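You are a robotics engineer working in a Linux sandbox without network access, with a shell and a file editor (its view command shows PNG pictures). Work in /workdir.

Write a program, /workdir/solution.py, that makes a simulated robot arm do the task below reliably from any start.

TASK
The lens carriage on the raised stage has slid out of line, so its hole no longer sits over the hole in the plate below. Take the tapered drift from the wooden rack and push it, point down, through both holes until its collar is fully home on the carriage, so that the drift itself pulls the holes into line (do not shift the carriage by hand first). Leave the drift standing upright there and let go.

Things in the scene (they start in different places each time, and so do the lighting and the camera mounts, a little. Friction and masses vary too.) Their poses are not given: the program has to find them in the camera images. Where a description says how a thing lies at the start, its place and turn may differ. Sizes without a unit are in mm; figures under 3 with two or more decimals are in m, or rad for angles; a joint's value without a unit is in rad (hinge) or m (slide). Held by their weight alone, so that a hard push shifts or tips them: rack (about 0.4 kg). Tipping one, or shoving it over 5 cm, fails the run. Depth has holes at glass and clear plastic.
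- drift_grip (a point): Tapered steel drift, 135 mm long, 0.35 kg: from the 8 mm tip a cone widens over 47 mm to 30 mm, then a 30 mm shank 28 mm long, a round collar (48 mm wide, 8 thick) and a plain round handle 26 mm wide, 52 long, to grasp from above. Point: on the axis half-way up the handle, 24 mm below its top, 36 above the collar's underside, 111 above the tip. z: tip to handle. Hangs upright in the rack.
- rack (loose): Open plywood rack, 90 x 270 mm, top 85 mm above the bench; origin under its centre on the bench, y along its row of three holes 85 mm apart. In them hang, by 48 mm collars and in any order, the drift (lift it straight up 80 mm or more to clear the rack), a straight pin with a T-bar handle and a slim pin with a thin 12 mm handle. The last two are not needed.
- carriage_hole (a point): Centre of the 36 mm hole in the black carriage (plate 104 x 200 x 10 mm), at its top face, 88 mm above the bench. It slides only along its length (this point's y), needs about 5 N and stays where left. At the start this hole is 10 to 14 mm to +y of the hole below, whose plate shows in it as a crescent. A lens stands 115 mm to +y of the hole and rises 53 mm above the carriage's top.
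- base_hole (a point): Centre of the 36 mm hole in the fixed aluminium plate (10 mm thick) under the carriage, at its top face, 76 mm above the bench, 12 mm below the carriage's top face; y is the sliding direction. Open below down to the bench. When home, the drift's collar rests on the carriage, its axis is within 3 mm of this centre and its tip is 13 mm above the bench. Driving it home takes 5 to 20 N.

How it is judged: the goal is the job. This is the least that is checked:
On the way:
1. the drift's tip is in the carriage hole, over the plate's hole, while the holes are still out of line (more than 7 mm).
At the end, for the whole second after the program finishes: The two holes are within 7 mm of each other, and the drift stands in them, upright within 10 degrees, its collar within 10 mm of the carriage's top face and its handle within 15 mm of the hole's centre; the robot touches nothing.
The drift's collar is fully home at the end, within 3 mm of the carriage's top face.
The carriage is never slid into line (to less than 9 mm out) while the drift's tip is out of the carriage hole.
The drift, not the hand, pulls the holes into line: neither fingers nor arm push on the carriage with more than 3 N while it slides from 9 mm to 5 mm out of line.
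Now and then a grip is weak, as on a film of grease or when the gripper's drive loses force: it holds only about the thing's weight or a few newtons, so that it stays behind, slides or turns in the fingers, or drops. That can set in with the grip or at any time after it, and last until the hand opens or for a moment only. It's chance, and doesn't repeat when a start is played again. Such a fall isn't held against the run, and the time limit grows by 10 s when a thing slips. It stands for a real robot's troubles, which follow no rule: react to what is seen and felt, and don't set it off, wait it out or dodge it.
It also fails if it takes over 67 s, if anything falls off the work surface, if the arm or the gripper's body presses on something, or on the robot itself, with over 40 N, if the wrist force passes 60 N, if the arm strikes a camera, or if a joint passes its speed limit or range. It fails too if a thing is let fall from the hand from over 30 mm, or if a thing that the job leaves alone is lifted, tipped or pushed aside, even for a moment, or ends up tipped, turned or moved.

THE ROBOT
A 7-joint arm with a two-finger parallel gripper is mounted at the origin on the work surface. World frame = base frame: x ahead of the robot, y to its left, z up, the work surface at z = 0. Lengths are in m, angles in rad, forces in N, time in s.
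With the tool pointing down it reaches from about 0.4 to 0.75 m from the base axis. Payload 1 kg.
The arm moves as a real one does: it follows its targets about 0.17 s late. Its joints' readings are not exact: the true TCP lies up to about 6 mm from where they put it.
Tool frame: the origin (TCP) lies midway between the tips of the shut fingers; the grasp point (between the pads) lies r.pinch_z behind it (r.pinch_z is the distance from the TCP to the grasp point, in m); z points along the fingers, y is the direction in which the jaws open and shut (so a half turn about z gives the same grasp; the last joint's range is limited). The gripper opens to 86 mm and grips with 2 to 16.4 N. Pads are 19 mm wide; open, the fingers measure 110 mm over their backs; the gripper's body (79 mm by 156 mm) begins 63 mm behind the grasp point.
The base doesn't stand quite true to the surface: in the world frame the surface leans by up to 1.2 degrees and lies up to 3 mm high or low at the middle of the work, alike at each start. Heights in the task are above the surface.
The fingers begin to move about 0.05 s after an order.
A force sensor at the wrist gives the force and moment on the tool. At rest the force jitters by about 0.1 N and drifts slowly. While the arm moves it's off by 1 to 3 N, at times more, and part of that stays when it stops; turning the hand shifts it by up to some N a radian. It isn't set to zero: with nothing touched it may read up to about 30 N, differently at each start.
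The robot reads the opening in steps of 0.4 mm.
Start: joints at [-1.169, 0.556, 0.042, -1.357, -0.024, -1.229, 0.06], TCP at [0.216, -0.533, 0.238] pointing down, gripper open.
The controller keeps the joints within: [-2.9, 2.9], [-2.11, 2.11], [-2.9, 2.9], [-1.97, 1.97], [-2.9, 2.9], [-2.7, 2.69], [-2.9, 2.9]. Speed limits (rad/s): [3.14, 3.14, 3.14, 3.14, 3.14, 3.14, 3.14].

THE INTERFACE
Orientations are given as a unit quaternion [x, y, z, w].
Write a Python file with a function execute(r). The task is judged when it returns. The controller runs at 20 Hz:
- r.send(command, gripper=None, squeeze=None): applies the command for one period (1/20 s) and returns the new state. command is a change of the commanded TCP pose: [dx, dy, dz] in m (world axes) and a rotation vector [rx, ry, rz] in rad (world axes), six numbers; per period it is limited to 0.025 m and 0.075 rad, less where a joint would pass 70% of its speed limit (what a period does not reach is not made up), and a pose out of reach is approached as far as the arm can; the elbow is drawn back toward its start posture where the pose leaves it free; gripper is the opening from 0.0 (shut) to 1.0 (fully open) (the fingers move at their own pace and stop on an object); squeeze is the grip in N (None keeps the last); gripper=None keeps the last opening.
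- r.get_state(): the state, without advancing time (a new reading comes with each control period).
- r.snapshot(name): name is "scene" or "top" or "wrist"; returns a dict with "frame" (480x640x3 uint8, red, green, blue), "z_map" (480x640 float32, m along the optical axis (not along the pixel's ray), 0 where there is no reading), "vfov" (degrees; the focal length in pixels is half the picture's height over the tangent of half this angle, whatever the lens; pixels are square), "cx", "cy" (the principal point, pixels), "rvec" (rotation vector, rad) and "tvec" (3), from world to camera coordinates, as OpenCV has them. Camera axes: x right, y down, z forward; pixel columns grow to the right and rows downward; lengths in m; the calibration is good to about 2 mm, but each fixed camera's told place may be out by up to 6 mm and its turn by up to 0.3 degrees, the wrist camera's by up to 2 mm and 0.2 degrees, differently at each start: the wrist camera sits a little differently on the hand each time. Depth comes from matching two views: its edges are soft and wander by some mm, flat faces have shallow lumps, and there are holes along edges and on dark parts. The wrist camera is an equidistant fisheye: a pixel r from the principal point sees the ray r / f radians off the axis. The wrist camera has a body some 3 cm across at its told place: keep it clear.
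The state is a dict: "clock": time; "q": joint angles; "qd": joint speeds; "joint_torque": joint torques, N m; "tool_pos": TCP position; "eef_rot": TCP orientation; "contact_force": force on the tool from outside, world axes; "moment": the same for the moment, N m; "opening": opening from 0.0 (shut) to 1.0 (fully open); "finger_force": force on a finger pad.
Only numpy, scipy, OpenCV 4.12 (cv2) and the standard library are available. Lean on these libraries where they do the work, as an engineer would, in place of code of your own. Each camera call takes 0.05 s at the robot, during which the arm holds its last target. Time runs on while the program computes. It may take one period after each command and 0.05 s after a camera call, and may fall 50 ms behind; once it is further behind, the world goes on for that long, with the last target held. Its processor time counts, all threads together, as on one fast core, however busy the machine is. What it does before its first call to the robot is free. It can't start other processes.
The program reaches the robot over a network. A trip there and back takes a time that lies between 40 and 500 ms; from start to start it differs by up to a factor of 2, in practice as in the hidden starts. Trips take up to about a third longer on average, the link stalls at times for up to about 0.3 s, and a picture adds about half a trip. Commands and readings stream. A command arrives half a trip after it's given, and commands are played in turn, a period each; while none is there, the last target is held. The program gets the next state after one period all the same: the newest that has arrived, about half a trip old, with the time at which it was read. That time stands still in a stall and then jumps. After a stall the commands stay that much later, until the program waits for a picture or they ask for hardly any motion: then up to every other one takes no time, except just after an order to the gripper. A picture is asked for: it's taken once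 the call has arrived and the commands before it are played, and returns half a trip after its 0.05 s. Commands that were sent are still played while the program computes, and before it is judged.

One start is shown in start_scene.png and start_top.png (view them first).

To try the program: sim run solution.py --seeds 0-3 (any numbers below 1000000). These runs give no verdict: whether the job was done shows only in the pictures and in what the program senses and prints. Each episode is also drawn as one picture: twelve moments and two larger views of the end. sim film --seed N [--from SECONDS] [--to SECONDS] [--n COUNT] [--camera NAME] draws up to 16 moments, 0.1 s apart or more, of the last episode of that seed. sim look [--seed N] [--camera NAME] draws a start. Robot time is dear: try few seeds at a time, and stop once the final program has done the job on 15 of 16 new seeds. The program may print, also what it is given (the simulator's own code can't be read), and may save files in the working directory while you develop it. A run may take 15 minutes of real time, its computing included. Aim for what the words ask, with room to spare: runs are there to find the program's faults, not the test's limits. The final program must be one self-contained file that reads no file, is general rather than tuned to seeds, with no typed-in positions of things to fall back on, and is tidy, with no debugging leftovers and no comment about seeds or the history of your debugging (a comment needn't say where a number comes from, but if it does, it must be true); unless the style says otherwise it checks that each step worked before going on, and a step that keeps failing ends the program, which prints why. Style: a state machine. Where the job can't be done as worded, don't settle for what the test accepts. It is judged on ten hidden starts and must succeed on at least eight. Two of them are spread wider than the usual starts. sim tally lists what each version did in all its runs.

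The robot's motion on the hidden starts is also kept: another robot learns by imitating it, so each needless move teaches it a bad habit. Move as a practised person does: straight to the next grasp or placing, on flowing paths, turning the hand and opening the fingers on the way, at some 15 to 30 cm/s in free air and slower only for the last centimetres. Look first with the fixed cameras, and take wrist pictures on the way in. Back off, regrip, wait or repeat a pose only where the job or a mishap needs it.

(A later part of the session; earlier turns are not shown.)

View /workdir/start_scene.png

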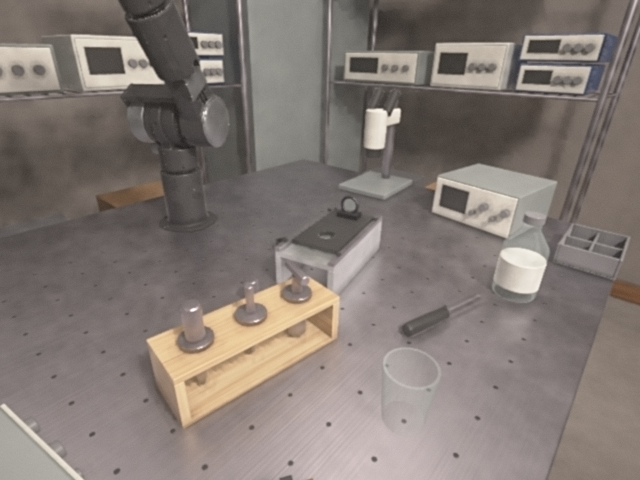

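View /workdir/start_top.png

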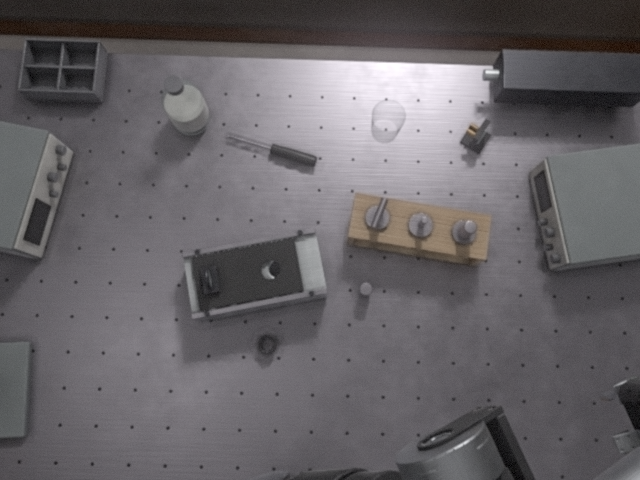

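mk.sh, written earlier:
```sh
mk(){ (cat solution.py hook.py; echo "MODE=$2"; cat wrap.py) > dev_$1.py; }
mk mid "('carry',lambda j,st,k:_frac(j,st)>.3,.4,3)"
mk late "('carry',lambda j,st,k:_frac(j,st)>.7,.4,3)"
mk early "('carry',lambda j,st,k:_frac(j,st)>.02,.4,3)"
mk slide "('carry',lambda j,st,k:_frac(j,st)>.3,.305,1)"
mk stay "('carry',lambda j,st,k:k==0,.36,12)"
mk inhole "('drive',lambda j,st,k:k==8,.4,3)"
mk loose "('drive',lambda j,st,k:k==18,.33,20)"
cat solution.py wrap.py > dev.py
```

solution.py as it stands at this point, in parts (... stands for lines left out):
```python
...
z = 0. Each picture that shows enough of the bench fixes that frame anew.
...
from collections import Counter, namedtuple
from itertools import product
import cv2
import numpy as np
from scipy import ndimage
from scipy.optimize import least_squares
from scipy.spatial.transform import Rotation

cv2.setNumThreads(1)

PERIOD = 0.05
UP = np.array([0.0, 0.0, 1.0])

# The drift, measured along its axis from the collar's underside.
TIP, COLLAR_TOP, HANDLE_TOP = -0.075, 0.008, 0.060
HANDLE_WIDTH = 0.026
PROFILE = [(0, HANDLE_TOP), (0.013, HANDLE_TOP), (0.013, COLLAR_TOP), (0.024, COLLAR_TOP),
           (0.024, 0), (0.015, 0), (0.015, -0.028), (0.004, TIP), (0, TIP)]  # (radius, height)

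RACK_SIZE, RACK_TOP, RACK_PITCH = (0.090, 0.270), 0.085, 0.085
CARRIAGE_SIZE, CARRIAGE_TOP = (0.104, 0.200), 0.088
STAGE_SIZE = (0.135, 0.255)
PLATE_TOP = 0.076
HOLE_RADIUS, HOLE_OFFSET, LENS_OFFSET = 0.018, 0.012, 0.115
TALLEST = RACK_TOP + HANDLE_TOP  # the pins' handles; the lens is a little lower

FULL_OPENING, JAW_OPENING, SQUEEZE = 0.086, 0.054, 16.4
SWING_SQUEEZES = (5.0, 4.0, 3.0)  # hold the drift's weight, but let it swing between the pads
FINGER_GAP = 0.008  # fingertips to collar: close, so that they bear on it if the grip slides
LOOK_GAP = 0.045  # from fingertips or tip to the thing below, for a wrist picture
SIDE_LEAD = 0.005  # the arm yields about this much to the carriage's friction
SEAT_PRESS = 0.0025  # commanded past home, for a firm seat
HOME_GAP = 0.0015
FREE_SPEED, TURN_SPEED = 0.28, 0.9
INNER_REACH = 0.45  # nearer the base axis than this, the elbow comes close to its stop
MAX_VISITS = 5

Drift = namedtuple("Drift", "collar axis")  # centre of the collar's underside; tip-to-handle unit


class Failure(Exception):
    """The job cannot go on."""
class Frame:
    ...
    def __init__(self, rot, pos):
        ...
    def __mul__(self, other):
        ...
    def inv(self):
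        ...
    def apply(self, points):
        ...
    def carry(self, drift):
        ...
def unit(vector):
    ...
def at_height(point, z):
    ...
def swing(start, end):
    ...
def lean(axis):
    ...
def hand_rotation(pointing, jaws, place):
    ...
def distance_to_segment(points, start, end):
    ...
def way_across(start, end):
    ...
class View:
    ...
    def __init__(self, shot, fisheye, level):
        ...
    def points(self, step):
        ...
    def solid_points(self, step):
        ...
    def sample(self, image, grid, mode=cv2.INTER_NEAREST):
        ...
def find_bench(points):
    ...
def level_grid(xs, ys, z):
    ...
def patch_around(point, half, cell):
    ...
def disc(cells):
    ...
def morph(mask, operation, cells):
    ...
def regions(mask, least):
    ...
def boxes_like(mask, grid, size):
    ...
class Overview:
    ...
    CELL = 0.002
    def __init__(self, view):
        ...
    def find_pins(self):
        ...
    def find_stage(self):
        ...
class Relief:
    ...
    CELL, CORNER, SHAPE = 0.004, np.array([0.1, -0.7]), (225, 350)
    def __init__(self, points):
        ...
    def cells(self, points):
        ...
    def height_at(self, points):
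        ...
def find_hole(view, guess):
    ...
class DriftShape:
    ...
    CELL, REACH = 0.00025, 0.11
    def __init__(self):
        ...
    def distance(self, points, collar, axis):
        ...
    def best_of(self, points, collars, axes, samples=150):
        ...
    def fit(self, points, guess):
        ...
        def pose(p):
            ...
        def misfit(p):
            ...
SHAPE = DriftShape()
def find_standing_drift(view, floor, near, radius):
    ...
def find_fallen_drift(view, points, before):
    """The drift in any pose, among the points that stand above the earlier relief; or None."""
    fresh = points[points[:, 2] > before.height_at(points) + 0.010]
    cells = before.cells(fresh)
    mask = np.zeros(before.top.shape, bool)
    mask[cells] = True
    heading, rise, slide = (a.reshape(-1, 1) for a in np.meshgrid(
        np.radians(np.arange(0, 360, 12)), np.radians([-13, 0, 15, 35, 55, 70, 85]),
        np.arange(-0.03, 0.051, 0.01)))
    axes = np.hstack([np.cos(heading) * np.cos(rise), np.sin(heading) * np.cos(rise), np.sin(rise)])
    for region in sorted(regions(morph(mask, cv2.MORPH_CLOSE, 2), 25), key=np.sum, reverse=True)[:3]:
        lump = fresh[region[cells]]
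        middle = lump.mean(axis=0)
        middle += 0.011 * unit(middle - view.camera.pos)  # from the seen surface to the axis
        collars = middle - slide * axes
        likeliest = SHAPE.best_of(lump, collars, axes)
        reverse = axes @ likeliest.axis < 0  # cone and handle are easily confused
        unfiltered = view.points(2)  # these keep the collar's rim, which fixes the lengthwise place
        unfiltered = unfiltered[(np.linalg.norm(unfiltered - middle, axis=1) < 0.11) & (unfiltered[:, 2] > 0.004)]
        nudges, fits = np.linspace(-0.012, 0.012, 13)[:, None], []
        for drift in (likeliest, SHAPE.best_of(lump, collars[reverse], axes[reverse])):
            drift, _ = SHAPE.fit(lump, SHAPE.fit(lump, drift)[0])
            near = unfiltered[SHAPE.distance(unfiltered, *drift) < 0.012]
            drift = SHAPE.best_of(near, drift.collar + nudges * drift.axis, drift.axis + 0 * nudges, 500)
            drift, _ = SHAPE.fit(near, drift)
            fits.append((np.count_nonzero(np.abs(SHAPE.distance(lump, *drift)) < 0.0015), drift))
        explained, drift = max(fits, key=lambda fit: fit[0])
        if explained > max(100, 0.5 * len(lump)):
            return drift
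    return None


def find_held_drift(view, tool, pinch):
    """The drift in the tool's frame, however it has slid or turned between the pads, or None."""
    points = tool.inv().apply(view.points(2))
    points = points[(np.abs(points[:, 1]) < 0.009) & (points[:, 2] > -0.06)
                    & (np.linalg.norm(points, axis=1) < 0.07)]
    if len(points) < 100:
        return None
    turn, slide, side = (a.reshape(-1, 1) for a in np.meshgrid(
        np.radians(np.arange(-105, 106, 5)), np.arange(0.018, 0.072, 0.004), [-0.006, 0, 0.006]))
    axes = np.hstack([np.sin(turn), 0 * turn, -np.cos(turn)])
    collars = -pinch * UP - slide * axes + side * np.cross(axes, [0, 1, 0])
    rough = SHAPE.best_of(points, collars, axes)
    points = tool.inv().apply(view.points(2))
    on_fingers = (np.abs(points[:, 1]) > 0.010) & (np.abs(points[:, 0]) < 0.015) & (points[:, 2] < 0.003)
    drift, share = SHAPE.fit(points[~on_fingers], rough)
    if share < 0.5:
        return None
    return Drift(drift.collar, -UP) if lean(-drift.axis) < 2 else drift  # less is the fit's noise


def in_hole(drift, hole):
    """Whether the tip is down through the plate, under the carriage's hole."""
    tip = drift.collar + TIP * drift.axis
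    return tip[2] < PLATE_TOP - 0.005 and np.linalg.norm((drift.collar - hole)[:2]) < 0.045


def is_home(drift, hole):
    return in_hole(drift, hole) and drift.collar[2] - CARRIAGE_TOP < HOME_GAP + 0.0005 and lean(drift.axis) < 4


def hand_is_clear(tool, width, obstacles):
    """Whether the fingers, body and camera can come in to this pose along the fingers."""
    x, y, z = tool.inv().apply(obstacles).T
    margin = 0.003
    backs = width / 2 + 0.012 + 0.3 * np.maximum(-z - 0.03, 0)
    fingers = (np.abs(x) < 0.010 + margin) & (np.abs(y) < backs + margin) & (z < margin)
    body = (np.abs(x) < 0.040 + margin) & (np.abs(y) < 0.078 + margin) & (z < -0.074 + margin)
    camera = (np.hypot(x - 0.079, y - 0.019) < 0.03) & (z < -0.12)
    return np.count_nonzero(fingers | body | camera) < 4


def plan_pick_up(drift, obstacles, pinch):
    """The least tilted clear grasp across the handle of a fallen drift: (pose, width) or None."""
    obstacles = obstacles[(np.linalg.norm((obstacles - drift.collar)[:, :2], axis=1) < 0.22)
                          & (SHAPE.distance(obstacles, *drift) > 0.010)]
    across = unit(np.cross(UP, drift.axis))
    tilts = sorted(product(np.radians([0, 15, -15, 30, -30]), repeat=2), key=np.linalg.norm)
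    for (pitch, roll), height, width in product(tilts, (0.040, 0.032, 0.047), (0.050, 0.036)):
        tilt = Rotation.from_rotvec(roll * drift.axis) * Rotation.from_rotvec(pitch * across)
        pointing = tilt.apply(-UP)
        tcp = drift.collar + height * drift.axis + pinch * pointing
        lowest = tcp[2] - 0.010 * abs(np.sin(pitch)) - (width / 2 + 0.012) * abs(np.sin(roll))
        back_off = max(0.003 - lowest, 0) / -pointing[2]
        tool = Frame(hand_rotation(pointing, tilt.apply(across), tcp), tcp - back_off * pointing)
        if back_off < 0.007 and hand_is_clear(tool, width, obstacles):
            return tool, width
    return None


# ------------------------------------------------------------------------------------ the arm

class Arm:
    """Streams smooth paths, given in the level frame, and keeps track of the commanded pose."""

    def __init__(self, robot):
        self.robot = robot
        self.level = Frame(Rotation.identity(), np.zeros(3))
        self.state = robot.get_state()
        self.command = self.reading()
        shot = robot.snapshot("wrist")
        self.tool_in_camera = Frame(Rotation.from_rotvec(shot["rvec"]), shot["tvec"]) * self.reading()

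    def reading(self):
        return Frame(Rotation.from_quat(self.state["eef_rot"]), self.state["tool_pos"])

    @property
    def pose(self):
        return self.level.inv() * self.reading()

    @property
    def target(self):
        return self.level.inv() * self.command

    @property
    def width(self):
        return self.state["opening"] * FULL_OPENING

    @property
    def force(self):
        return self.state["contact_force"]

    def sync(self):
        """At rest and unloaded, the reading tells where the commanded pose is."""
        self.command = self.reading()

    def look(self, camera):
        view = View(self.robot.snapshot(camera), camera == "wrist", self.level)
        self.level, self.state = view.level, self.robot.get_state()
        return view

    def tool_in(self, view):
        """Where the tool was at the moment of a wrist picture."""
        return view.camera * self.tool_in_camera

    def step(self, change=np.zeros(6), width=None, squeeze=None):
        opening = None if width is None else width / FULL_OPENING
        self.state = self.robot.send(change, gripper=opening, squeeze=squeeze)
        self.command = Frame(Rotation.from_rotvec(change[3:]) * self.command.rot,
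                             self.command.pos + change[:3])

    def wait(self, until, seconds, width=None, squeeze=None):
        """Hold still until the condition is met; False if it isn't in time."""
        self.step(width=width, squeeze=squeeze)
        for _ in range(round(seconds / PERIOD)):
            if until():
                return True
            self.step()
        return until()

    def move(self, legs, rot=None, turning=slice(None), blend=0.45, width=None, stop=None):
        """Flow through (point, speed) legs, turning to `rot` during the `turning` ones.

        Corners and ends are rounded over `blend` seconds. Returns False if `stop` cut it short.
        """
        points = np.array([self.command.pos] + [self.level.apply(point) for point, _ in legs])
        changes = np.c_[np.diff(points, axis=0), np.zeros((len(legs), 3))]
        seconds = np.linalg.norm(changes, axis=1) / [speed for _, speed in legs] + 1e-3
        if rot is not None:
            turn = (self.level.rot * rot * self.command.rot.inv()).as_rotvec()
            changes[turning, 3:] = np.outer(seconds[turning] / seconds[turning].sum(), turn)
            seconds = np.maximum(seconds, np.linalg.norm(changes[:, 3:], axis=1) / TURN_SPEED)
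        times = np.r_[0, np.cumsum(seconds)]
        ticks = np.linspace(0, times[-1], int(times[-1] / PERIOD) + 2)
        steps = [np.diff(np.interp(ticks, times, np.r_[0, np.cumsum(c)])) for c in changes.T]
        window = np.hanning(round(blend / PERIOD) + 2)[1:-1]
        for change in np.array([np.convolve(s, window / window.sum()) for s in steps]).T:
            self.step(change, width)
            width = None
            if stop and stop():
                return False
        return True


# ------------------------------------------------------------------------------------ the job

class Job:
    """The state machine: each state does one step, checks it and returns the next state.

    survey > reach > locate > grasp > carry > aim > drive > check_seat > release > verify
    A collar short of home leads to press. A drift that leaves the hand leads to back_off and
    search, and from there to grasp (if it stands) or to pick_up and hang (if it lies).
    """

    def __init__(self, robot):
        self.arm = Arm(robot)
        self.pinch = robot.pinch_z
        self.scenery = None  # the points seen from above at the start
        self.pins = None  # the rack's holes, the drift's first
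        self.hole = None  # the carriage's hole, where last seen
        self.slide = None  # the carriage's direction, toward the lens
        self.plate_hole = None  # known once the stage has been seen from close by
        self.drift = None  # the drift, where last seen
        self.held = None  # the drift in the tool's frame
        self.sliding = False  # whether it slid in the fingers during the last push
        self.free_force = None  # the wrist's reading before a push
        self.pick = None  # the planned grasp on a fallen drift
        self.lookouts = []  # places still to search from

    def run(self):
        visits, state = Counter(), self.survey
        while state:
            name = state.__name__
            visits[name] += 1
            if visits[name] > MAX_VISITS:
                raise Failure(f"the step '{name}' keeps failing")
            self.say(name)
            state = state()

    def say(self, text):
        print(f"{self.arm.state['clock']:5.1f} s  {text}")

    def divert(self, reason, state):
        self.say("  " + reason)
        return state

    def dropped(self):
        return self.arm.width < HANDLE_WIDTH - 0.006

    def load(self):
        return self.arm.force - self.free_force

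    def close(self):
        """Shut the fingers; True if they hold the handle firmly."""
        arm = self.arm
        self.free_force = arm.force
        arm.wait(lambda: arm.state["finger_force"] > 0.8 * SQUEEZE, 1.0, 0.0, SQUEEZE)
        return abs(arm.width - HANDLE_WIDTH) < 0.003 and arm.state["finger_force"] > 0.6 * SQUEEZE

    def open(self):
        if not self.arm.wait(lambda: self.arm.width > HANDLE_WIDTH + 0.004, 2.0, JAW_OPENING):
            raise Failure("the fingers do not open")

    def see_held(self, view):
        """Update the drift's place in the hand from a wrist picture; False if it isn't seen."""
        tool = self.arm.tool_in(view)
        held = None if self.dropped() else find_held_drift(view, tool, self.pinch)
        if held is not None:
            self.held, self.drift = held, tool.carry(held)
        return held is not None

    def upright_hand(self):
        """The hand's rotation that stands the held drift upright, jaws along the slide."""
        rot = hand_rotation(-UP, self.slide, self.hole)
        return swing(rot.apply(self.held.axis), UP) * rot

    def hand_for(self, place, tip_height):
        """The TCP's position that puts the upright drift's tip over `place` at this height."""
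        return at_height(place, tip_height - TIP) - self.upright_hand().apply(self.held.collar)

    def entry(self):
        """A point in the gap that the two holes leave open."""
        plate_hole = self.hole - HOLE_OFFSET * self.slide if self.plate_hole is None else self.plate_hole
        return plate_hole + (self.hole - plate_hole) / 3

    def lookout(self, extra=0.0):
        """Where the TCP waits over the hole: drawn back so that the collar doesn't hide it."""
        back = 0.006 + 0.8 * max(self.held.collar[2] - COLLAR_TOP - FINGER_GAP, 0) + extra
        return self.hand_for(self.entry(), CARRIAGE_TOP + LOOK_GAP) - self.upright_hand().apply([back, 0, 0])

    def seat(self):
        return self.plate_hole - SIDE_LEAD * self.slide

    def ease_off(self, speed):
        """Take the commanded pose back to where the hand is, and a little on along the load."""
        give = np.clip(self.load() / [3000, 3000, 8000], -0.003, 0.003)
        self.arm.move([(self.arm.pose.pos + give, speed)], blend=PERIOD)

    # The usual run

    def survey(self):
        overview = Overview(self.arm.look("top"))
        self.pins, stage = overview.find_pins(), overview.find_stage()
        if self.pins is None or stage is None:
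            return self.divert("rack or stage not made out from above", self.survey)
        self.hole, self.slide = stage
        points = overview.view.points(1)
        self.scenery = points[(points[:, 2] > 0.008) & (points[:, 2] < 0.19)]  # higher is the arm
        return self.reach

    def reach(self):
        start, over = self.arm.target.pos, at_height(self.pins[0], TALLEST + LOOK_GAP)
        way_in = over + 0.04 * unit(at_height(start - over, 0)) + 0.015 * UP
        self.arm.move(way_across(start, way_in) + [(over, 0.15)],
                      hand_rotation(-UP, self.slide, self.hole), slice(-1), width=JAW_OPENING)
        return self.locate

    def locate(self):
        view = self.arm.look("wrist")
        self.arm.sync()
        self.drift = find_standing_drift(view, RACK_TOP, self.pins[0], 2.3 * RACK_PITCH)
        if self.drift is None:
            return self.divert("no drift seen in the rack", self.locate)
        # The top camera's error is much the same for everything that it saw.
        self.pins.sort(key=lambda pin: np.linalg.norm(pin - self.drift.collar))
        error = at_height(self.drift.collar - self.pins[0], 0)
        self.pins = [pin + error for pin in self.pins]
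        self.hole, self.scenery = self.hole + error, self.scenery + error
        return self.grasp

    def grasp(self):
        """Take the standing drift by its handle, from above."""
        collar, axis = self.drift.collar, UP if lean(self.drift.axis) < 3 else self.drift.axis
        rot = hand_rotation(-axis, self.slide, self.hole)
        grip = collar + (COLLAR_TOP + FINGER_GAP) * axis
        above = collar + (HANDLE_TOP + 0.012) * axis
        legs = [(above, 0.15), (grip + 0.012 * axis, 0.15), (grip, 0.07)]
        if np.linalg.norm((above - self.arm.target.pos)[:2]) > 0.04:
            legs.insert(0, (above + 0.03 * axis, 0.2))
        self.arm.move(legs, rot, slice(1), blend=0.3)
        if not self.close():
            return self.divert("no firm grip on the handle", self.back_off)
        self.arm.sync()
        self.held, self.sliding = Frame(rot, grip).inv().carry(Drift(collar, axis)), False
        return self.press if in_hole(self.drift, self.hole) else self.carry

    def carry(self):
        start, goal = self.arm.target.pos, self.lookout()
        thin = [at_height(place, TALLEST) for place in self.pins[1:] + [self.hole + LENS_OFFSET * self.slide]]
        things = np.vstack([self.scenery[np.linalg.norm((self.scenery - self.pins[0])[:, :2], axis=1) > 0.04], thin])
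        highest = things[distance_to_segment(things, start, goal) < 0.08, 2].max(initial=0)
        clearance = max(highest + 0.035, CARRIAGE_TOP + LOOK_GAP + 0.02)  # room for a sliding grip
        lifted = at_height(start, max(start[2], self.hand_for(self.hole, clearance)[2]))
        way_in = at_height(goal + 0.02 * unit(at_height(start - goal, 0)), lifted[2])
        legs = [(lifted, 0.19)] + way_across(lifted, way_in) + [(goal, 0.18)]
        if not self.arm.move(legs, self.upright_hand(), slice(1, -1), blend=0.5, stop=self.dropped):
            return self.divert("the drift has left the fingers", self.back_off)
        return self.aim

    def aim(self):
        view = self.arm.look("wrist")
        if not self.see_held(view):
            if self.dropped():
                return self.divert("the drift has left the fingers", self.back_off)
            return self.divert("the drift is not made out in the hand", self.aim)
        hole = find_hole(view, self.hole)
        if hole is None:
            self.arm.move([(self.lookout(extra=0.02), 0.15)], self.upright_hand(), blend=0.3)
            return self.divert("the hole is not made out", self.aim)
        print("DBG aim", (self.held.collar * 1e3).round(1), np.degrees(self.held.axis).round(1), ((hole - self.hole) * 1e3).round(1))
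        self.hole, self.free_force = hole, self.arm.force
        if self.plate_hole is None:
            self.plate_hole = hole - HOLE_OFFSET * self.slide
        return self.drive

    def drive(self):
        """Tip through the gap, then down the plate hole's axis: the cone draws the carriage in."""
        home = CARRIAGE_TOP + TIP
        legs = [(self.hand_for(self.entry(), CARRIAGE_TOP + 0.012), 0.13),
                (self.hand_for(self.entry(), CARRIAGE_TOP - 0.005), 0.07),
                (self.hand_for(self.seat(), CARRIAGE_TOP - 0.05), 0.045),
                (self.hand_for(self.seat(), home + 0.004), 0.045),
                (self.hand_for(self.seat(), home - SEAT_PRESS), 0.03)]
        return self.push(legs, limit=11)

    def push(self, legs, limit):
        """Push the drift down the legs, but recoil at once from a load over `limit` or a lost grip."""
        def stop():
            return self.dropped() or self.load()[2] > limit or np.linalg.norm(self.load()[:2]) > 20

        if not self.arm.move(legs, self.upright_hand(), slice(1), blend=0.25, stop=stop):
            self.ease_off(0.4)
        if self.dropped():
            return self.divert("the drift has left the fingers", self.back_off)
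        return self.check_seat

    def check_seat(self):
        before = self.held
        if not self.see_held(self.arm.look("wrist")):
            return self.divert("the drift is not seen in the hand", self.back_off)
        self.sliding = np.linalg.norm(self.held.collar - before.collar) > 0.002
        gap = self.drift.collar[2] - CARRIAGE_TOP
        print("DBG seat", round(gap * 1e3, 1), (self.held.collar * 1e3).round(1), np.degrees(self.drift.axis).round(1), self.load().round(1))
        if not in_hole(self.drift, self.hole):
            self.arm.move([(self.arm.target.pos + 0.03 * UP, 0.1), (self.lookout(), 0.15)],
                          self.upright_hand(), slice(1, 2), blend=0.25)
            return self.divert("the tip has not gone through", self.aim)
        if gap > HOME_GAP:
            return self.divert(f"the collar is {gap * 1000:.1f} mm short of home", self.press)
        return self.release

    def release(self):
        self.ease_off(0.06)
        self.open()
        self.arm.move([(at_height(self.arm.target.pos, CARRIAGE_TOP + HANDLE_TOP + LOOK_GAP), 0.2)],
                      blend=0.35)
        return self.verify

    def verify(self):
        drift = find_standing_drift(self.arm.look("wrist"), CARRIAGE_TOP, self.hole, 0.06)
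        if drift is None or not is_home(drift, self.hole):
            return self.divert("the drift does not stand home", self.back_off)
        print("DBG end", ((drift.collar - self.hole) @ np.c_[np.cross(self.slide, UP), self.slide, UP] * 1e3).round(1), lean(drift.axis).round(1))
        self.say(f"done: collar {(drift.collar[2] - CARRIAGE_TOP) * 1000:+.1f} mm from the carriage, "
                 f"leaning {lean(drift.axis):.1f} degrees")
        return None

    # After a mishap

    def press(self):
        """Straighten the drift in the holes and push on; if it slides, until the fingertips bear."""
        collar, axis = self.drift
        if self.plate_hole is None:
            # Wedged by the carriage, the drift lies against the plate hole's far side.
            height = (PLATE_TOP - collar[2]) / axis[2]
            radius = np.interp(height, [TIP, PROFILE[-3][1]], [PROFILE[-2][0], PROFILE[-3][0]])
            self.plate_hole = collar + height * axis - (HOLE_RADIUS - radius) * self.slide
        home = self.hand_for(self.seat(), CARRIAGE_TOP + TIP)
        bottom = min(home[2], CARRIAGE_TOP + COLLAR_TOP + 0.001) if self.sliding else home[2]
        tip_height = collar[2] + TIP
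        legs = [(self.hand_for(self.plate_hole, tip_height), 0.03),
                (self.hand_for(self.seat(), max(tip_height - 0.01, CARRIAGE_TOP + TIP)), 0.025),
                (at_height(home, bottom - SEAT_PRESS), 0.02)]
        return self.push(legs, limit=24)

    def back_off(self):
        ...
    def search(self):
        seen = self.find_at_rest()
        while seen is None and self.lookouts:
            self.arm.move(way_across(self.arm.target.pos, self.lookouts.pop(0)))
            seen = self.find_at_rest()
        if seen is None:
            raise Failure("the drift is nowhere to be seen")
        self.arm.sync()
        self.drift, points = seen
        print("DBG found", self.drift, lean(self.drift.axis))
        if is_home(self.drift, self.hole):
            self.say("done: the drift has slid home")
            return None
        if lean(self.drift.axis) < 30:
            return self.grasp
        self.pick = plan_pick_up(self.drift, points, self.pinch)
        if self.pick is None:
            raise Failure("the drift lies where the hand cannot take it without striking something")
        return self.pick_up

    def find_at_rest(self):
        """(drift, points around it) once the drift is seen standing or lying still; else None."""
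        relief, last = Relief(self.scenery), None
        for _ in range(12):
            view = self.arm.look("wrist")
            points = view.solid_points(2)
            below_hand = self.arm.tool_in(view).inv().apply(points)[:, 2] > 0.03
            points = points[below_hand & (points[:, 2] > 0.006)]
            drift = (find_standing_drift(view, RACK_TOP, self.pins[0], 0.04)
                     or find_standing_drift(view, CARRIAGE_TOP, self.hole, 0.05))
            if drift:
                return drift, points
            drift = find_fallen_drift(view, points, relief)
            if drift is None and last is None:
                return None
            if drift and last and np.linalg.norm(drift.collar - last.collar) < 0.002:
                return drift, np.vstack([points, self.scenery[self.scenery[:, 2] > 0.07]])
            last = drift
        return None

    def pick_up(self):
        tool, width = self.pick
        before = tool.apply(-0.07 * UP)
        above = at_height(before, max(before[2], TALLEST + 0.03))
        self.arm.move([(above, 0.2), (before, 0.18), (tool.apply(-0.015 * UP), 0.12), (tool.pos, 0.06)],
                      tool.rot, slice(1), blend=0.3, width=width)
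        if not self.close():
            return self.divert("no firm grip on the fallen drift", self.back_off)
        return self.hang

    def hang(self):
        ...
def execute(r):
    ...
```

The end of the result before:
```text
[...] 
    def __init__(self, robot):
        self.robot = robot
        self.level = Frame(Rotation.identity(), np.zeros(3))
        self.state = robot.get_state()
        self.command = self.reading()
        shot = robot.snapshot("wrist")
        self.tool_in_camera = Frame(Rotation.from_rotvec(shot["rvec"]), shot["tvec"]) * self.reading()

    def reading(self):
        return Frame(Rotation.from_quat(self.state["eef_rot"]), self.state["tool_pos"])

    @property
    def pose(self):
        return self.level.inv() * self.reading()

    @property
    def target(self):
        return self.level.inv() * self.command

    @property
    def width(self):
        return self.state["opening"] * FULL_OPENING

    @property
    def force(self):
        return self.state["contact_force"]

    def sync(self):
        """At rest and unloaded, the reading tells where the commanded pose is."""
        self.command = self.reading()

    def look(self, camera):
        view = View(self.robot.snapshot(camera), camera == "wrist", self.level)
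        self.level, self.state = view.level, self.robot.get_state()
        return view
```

```bash
cd /workdir; python3 - <<'E'
import re
s=open('solution.py').read()
def rep(a,b,n=1):
    global s
    assert s.count(a)==n,(a,s.count(a))
    s=s.replace(a,b)
s=re.sub(r' *print\("DBG.*\n','',s)
rep('''TIP, COLLAR_TOP, HANDLE_TOP = -0.075, 0.008, 0.060
HANDLE_WIDTH = 0.026
''','''TIP, CONE_TOP, COLLAR_TOP, HANDLE_TOP = -0.075, -0.028, 0.008, 0.060
TIP_RADIUS, SHANK_RADIUS, COLLAR_RADIUS, HANDLE_WIDTH = 0.004, 0.015, 0.024, 0.026
''')
a=s.index("PROFILE = [");b=s.index("RACK_SIZE,")
s=s[:a]+'''PROFILE = [(0, HANDLE_TOP), (HANDLE_WIDTH / 2, HANDLE_TOP), (HANDLE_WIDTH / 2, COLLAR_TOP),
           (COLLAR_RADIUS, COLLAR_TOP), (COLLAR_RADIUS, 0), (SHANK_RADIUS, 0),
           (SHANK_RADIUS, CONE_TOP), (TIP_RADIUS, TIP), (0, TIP)]  # (radius, height)

'''+s[b:]
rep("[TIP, PROFILE[-3][1]], [PROFILE[-2][0], PROFILE[-3][0]]","[TIP, CONE_TOP], [TIP_RADIUS, SHANK_RADIUS]")
rep("SIDE_LEAD = 0.005","SIDE_LEAD = 0.004")
rep("HOME_GAP = 0.0015","HOME_GAP = 0.0015  # the most that may show under the collar")
rep("MAX_VISITS = 5","MAX_VISITS = 6  # to any one state")
rep("self.lookout(","self.hover(",3);rep("def lookout(","def hover(")
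a=s.index("def is_home(");b=s.index("def hand_is_clear")
s=s[:a]+'''def collar_gap(drift, points):
    """Height of the collar's underside over the carriage's face around it."""
    radius = np.linalg.norm((points - drift.collar)[:, :2], axis=1)
    face = points[(radius > 0.03) & (radius < 0.045) & (np.abs(points[:, 2] - CARRIAGE_TOP) < 0.004), 2]
    return drift.collar[2] - (np.median(face) if len(face) > 50 else CARRIAGE_TOP)


def is_home(drift, hole, points):
    return in_hole(drift, hole) and collar_gap(drift, points) < HOME_GAP and lean(drift.axis) < 4


'''+s[b:]
rep("def hand_is_clear(tool, width, obstacles):","def hand_is_clear(tool, width, eye, obstacles):")
rep("(np.hypot(x - 0.079, y - 0.019) < 0.03) & (z < -0.12)","(np.hypot(x - eye[0], y - eye[1]) < 0.03) & (z < eye[2] + 0.025)")
rep("and camera can come in to this pose along the fingers.","and camera (at `eye` on the tool) can come in to this pose.")
rep("def plan_pick_up(drift, obstacles, pinch):","def plan_pick_up(drift, obstacles, pinch, eye):")
rep("hand_is_clear(tool, width, obstacles)","hand_is_clear(tool, width, eye, obstacles)")
rep("plan_pick_up(self.drift, points, self.pinch)","plan_pick_up(self.drift, obstacles, self.pinch, self.arm.tool_in_camera.inv().pos)")
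rep("        self.pick = plan_pick_up","        obstacles = np.vstack([points, self.scenery[self.scenery[:, 2] > 0.07]])\n        self.pick = plan_pick_up")
rep("return drift, np.vstack([points, self.scenery[self.scenery[:, 2] > 0.07]])","return drift, points")
rep('''        back_off = max(0.003 - lowest, 0) / -pointing[2]''','''        short = max(0.003 - lowest, 0) / -pointing[2]  # keeps the fingertips off the bench''')
rep("tcp - back_off * pointing","tcp - short * pointing");rep("if back_off < 0.007","if short < 0.007")
rep('''    def sync(self):
        """At rest and unloaded, the reading tells where the commanded pose is."""
        self.command = self.reading()''','''    def sync(self, tolerance=0.0):
        """At rest and unloaded, the reading tells where the commanded pose is."""
        if np.linalg.norm(self.state["tool_pos"] - self.command.pos) > tolerance:
            self.command = self.reading()''')
rep('''        view = self.arm.look("wrist")
        if not self.see_held(view):
''','''        view = self.arm.look("wrist")
        self.arm.sync(tolerance=0.009)  # the way here may have been cut short by a joint's limit
        if not self.see_held(view):
''')
rep('''lambda: arm.state["finger_force"] > 0.8 * SQUEEZE, 1.0, 0.0, SQUEEZE)''','''lambda: arm.state["finger_force"] > 0.8 * SQUEEZE or self.dropped(), 1.3,
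                 width=0.0, squeeze=SQUEEZE)''')
rep('''        before = self.held
        if not self.see_held(self.arm.look("wrist")):''','''        before, view = self.held, self.arm.look("wrist")
        if not self.see_held(view):''')
rep("        gap = self.drift.collar[2] - CARRIAGE_TOP\n","")
rep('''        if gap > HOME_GAP:
            return self.divert(f"the collar is {gap * 1000:.1f} mm short of home", self.press)
''','''        gap = collar_gap(self.drift, view.points(3))
        if gap > HOME_GAP:
            return self.divert(f"the collar is {gap * 1000:.1f} mm short of home",
                               self.press if self.presses < 2 else self.back_off)
''')
rep("        self.free_force = None ","        self.presses = 0  # extra pushes made with the present grip\n        self.free_force = None ")
rep("        self.free_force = arm.force\n","        self.free_force, self.sliding, self.presses = arm.force, False, 0\n")
rep("self.held, self.sliding = Frame(rot, grip).inv().carry(Drift(collar, axis)), False","self.held = Frame(rot, grip).inv().carry(Drift(collar, axis))")
rep("        collar, axis = self.drift\n        if self.plate","        collar, axis = self.drift\n        self.presses += 1\n        if self.plate")
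a=s.index("    def verify(");b=s.index("    # After a mishap")
s=s[:a]+'''    def verify(self):
        view = self.arm.look("wrist")
        drift, points = find_standing_drift(view, CARRIAGE_TOP, self.hole, 0.06), view.points(3)
        if drift is None or not is_home(drift, self.hole, points):
            return self.divert("the drift is not seen standing home", self.back_off)
        return self.finish(drift, points)

    def finish(self, drift, points):
        self.say(f"done: collar {collar_gap(drift, points) * 1000:+.1f} mm from the carriage, "
                 f"drift leaning {lean(drift.axis):.1f} degrees")

'''+s[b:]
rep('''        if is_home(self.drift, self.hole):
            self.say("done: the drift has slid home")
            return None
''','''        if is_home(self.drift, self.hole, points):
            return self.finish(self.drift, points)
''')
rep('''        if held is not None:
            self.held, self.drift''','''        if held is not None:
            moved = np.linalg.norm(held.collar - self.held.collar)
            if moved > 0.005:
                self.say(f"  the drift has moved {moved * 1000:.0f} mm in the fingers")
            self.held, self.drift''')
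rep('''            return self.divert("no firm grip on the fallen drift", self.back_off)
''','''            return self.divert("no firm grip on the fallen drift", self.back_off)
        self.held = tool.inv().carry(self.drift)
''')
rep('''    points = tool.inv().apply(view.points(2))
    points = points[(np.abs(points[:, 1]) < 0.009) & (points[:, 2] > -0.06)
                    & (np.linalg.norm(points, axis=1) < 0.07)]
    if len(points) < 100:''','''    points = tool.inv().apply(view.points(2))
    between = points[(np.abs(points[:, 1]) < 0.009) & (points[:, 2] > -0.06)
                     & (np.linalg.norm(points, axis=1) < 0.07)]
    if len(between) < 100:''')
rep('''    rough = SHAPE.best_of(points, collars, axes)
    points = tool.inv().apply(view.points(2))
''','''    rough = SHAPE.best_of(between, collars, axes)
''')
rep('''        thin = [at_height(place, TALLEST) for place in self.pins[1:] + [self.hole + LENS_OFFSET * self.slide]]
        things = np.vstack([self.scenery[np.linalg.norm((self.scenery - self.pins[0])[:, :2], axis=1) > 0.04], thin])
        highest = things[distance_to_segment(things, start, goal) < 0.08, 2].max(initial=0)
        clearance = max(highest + 0.035, CARRIAGE_TOP + LOOK_GAP + 0.02)  # room for a sliding grip
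''','''        # The margins leave room for a drift that slides down in the fingers.
        clearance = max(self.highest_between(start, goal) + 0.035, CARRIAGE_TOP + LOOK_GAP + 0.02)
''')
rep('''    def ease_off(self''','''    def highest_between(self, start, goal):
        """The top of whatever stands near this line. Seen from above, thin things look too low."""
        lens = self.hole + LENS_OFFSET * self.slide
        thin = [at_height(place, TALLEST) for place in self.pins[1:] + [lens]]
        others = np.linalg.norm((self.scenery - self.pins[0])[:, :2], axis=1) > 0.04
        things = np.vstack([self.scenery[others], thin])
        return things[distance_to_segment(things, start, goal) < 0.08, 2].max(initial=0)

    def ease_off(self''')
rep('''        unfiltered = view.points(2)  # these keep the collar's rim, which fixes the lengthwise place
        unfiltered = unfiltered[(np.linalg.norm(unfiltered - middle, axis=1) < 0.11) & (unfiltered[:, 2] > 0.004)]
        nudges, fits = np.linspace(-0.012, 0.012, 13)[:, None], []
''','''        around = unfiltered[(np.linalg.norm(unfiltered - middle, axis=1) < 0.11) & (unfiltered[:, 2] > 0.004)]
        fits = []
''')
rep("near = unfiltered[SHAPE.distance(unfiltered, *drift) < 0.012]","near = around[SHAPE.distance(around, *drift) < 0.012]")
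rep("    for region in sorted(regions(morph(mask","    unfiltered = view.points(2)  # these keep the collar's rim, which fixes the lengthwise place\n    nudges = np.linspace(-0.012, 0.012, 13)[:, None]\n    for region in sorted(regions(morph(mask")
open('solution.py','w').write(s)
E
cat > p_wedge.py <<'E'

_drive=Job.drive
def drive(self):
    if not hasattr(self,'once'):
        self.once=1;print('INJECT wedge')
        self.arm.move([(self.hand_for(self.entry(),.1),.1),(self.hand_for(self.hole-.006*self.slide,.088-.033),.04)],self.upright_hand())
        self.arm.wait(lambda:False,.4);self.plate_hole=None
        return self.back_off
    return _drive(self)
Job.drive=drive
_g=Job.grasp
def grasp(self): print('   grasp',self.drift,lean(self.drift.axis));return _g(self)
Job.grasp=grasp
E
cat > p_miss.py <<'E'

_drive=Job.drive
def drive(self):
    if not hasattr(self,'once'):
        self.once=1;print('INJECT miss');e=np.cross(self.slide,UP)*.024;h,p=self.hole,self.plate_hole
        self.hole,self.plate_hole=h+e,p+e;n=_drive(self);self.hole,self.plate_hole=h,p;return n
    return _drive(self)
Job.drive=drive
E
cat >> mk.sh <<'E'
mk onstage "('carry',lambda j,st,k:np.linalg.norm((st['tool_pos']-j.hole)[:2])<.1,.4,3)"
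cat solution.py p_wedge.py wrap.py > dev_pw.py; cat solution.py p_miss.py wrap.py > dev_pm.py
E
. ./mk.sh; F='survey|reach$|locate$|printed|drawn'; (sim run dev_pw.py --seeds 23-24; sim run dev_pm.py --seeds 25; sim run dev_onstage.py --seeds 26-28) | grep -Ev "$F"
```

```text
seed 23: ran (12.5 s, 0.08 s of it while the program computed)
  peaks (forces smoothed over 0.04 s; joint_speed as a share of its limit): {'wrist_N': 6.87, 'joint_speed': 0.16}
      3.2 s  grasp
       grasp Drift(collar=array([ 0.55654508, -0.13577184,  0.08496518]), axis=array([0.00387652, 0.00822731, 0.99995864])) 0.5211030579681978
      4.6 s  carry
      7.5 s  aim
      7.8 s  drive
    INJECT wedge
     10.1 s  back_off
     10.9 s  search
     11.1 s  done: collar -0.2 mm from the carriage, drift leaning 0.2 degrees
    data/r_224260_7036.pkl
seed 24: ran (13.07 s, 0.26 s of it while the program computed)
  peaks (forces smoothed over 0.04 s; joint_speed as a share of its limit): {'wrist_N': 5.55, 'joint_speed': 0.17}
      3.7 s  grasp
       grasp Drift(collar=array([0.55756114, 0.05741627, 0.08496447]), axis=array([ 0.0014046 , -0.01012645,  0.99994774])) 0.5857675422419149
      5.1 s  carry
      8.0 s  aim
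      8.2 s  drive
    INJECT wedge
     10.6 s  back_off
     11.4 s  search
     11.7 s  done: collar -0.3 mm from the carriage, drift leaning 0.6 degrees
    data/r_224260_7035.pkl
2 run
seed 25: ran (15.87 s, 0.37 s of it while the program computed)
  peaks (forces smoothed over 0.04 s; joint_speed as a share of its limit): {'wrist_N': 26.9, 'joint_speed': 0.24}
      2.7 s  grasp
      4.1 s  carry
      7.8 s  aim
      8.0 s  drive
    INJECT miss
      9.2 s  check_seat
     10.2 s    the tip has not gone through
     10.2 s  aim
     10.4 s  drive
     12.9 s  check_seat
     13.1 s  release
     14.3 s  verify
     14.5 s  done: collar -0.3 mm from the carriage, drift leaning 0.7 degrees
    data/r_224284_8687.pkl
1 run
seed 26: ran (21.92 s, 0.65 s of it while the program computed)
  peaks (forces smoothed over 0.04 s; joint_speed as a share of its limit): {'wrist_N': 11.02, 'joint_speed': 0.23}
      3.2 s  grasp
      4.6 s  carry
    INJECT 6.8833
      7.3 s  aim
      7.6 s    the drift has left the fingers
      7.6 s  back_off
      8.3 s  search
      9.0 s  pick_up
     11.5 s  hang
     13.8 s    the drift has moved 47 mm in the fingers
     13.9 s  carry
     15.8 s  aim
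     16.1 s  drive
     18.6 s  check_seat
     19.0 s  release
     20.2 s  verify
     20.5 s  done: collar -0.4 mm from the carriage, drift leaning 0.9 degrees
    data/r_224322_9645.pkl
seed 27: ran (25.04 s, 0.62 s of it while the program computed)
  peaks (forces smoothed over 0.04 s; joint_speed as a share of its limit): {'wrist_N': 9.01, 'joint_speed': 0.22}
      4.5 s  grasp
      6.0 s  carry
    INJECT 8.6583
      9.1 s    the drift has left the fingers
      9.1 s  back_off
      9.8 s  search
     10.4 s  pick_up
     14.0 s  hang
     16.2 s    the drift has moved 57 mm in the fingers
     16.3 s  carry
     19.4 s  aim
     19.6 s  drive
     22.1 s  check_seat
     22.4 s  release
     23.4 s  verify
     23.6 s  done: collar -0.4 mm from the carriage, drift leaning 0.2 degrees
    data/r_224317_9647.pkl
seed 28: ran (23.54 s, 0.5 s of it while the program computed)
  peaks (forces smoothed over 0.04 s; joint_speed as a share of its limit): {'wrist_N': 6.97, 'joint_speed': 0.62}
      3.6 s  grasp
      5.1 s  carry
    INJECT 7.275
      7.6 s  aim
      7.9 s    the drift has left the fingers
      7.9 s  back_off
      8.6 s  search
      9.3 s  pick_up
     12.6 s  hang
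     14.8 s    the drift has moved 54 mm in the fingers
     14.8 s  carry
     17.7 s  aim
     18.0 s  drive
     20.4 s  check_seat
     20.7 s  release
     21.9 s  verify
     22.2 s  done: collar -0.4 mm from the carriage, drift leaning 0.5 degrees
    data/r_224317_9646.pkl
3 run
```

View /workdir/pics/film_47_28.png

```bash
cd /workdir; ls -t pics | head -4; python3 - <<'E'
import pickle,numpy as np
np.set_printoptions(precision=2,suppress=True,linewidth=150)
log,_=pickle.load(open('data/r_224317_9646.pkl','rb'))
for c,g,sq,s in log[::8]:
    if s['clock']>8.5: print(round(s['clock'],1),s['tool_pos'],s['q'],abs(s['qd']).max().round(2))
E
```

```text
The path /workdir/pics/film_47_28.png does not exist. Please provide a valid path.
```

```text
film_53_28.png
film_53_27.png
film_53_26.png
film_50_25.png
8.5 [0.67 0.22 0.22] [ 0.27  0.86  0.23 -0.83 -0.19 -1.47  0.73] 0.03
9.8 [0.67 0.22 0.22] [ 0.27  0.86  0.22 -0.83 -0.18 -1.47  0.72] 0.08
10.2 [0.68 0.23 0.21] [ 0.27  0.88  0.26 -0.81 -0.21 -1.48  0.52] 0.74
10.6 [0.68 0.25 0.2 ] [ 0.28  0.92  0.33 -0.77 -0.26 -1.49  0.21] 0.79
11.0 [0.69 0.27 0.19] [ 0.29  0.96  0.38 -0.71 -0.32 -1.52 -0.11] 0.81
11.4 [0.69 0.29 0.18] [ 0.31  1.    0.44 -0.64 -0.37 -1.55 -0.43] 0.83
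11.8 [0.7  0.31 0.16] [ 0.32  1.04  0.46 -0.61 -0.4  -1.53 -0.65] 0.24
12.2 [0.7  0.31 0.12] [ 0.33  1.07  0.41 -0.69 -0.36 -1.44 -0.66] 0.16
12.6 [0.69 0.31 0.1 ] [ 0.34  1.08  0.38 -0.7  -0.34 -1.41 -0.66] 0.21
13.0 [0.69 0.31 0.1 ] [ 0.34  1.08  0.36 -0.69 -0.32 -1.41 -0.67] 0.05
13.4 [0.69 0.31 0.12] [ 0.35  1.08  0.35 -0.65 -0.31 -1.46 -0.68] 0.22
13.8 [0.7  0.31 0.16] [ 0.36  1.06  0.35 -0.56 -0.31 -1.56 -0.69] 0.26
14.2 [0.7  0.31 0.21] [ 0.38  1.06  0.39 -0.43 -0.34 -1.67 -0.71] 0.33
14.8 [0.7  0.31 0.21] [ 0.38  1.07  0.4  -0.38 -0.36 -1.72 -0.72] 0.0
15.2 [0.7  0.31 0.22] [ 0.38  1.08  0.4  -0.37 -0.36 -1.73 -0.72] 0.16
15.7 [0.69 0.32 0.24] [ 0.35  1.1   0.82 -0.24 -0.75 -1.9  -0.71] 1.88
16.1 [0.69 0.3  0.26] [ 0.26  1.01  0.92 -0.41 -0.78 -1.87 -0.41] 0.94
16.4 [0.68 0.29 0.26] [ 0.23  0.94  0.73 -0.55 -0.57 -1.77 -0.05] 0.83
16.9 [0.68 0.27 0.26] [ 0.23  0.89  0.58 -0.64 -0.43 -1.69  0.27] 0.79
17.2 [0.67 0.25 0.26] [ 0.24  0.85  0.45 -0.71 -0.32 -1.63  0.58] 0.75
17.6 [0.66 0.24 0.24] [ 0.24  0.82  0.34 -0.85 -0.24 -1.5   0.75] 0.46
18.3 [0.66 0.22 0.22] [ 0.23  0.8   0.29 -0.94 -0.2  -1.42  0.75] 0.05
18.7 [0.68 0.22 0.2 ] [ 0.24  0.88  0.29 -0.85 -0.23 -1.44  0.75] 0.1
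19.1 [0.68 0.22 0.18] [ 0.25  0.9   0.27 -0.87 -0.21 -1.39  0.74] 0.13
19.5 [0.68 0.22 0.16] [ 0.25  0.91  0.25 -0.91 -0.2  -1.34  0.74] 0.11
19.9 [0.68 0.22 0.14] [ 0.25  0.92  0.23 -0.94 -0.19 -1.3   0.73] 0.1
20.3 [0.68 0.22 0.12] [ 0.26  0.93  0.21 -0.96 -0.18 -1.26  0.73] 0.08
21.1 [0.68 0.22 0.12] [ 0.26  0.94  0.2  -0.96 -0.17 -1.25  0.73] 0.02
21.5 [0.68 0.22 0.12] [ 0.26  0.94  0.2  -0.96 -0.17 -1.26  0.73] 0.03
21.9 [0.68 0.21 0.16] [ 0.27  0.92  0.2  -0.9  -0.17 -1.35  0.72] 0.35
```

View /workdir/pics/film_53_28.png

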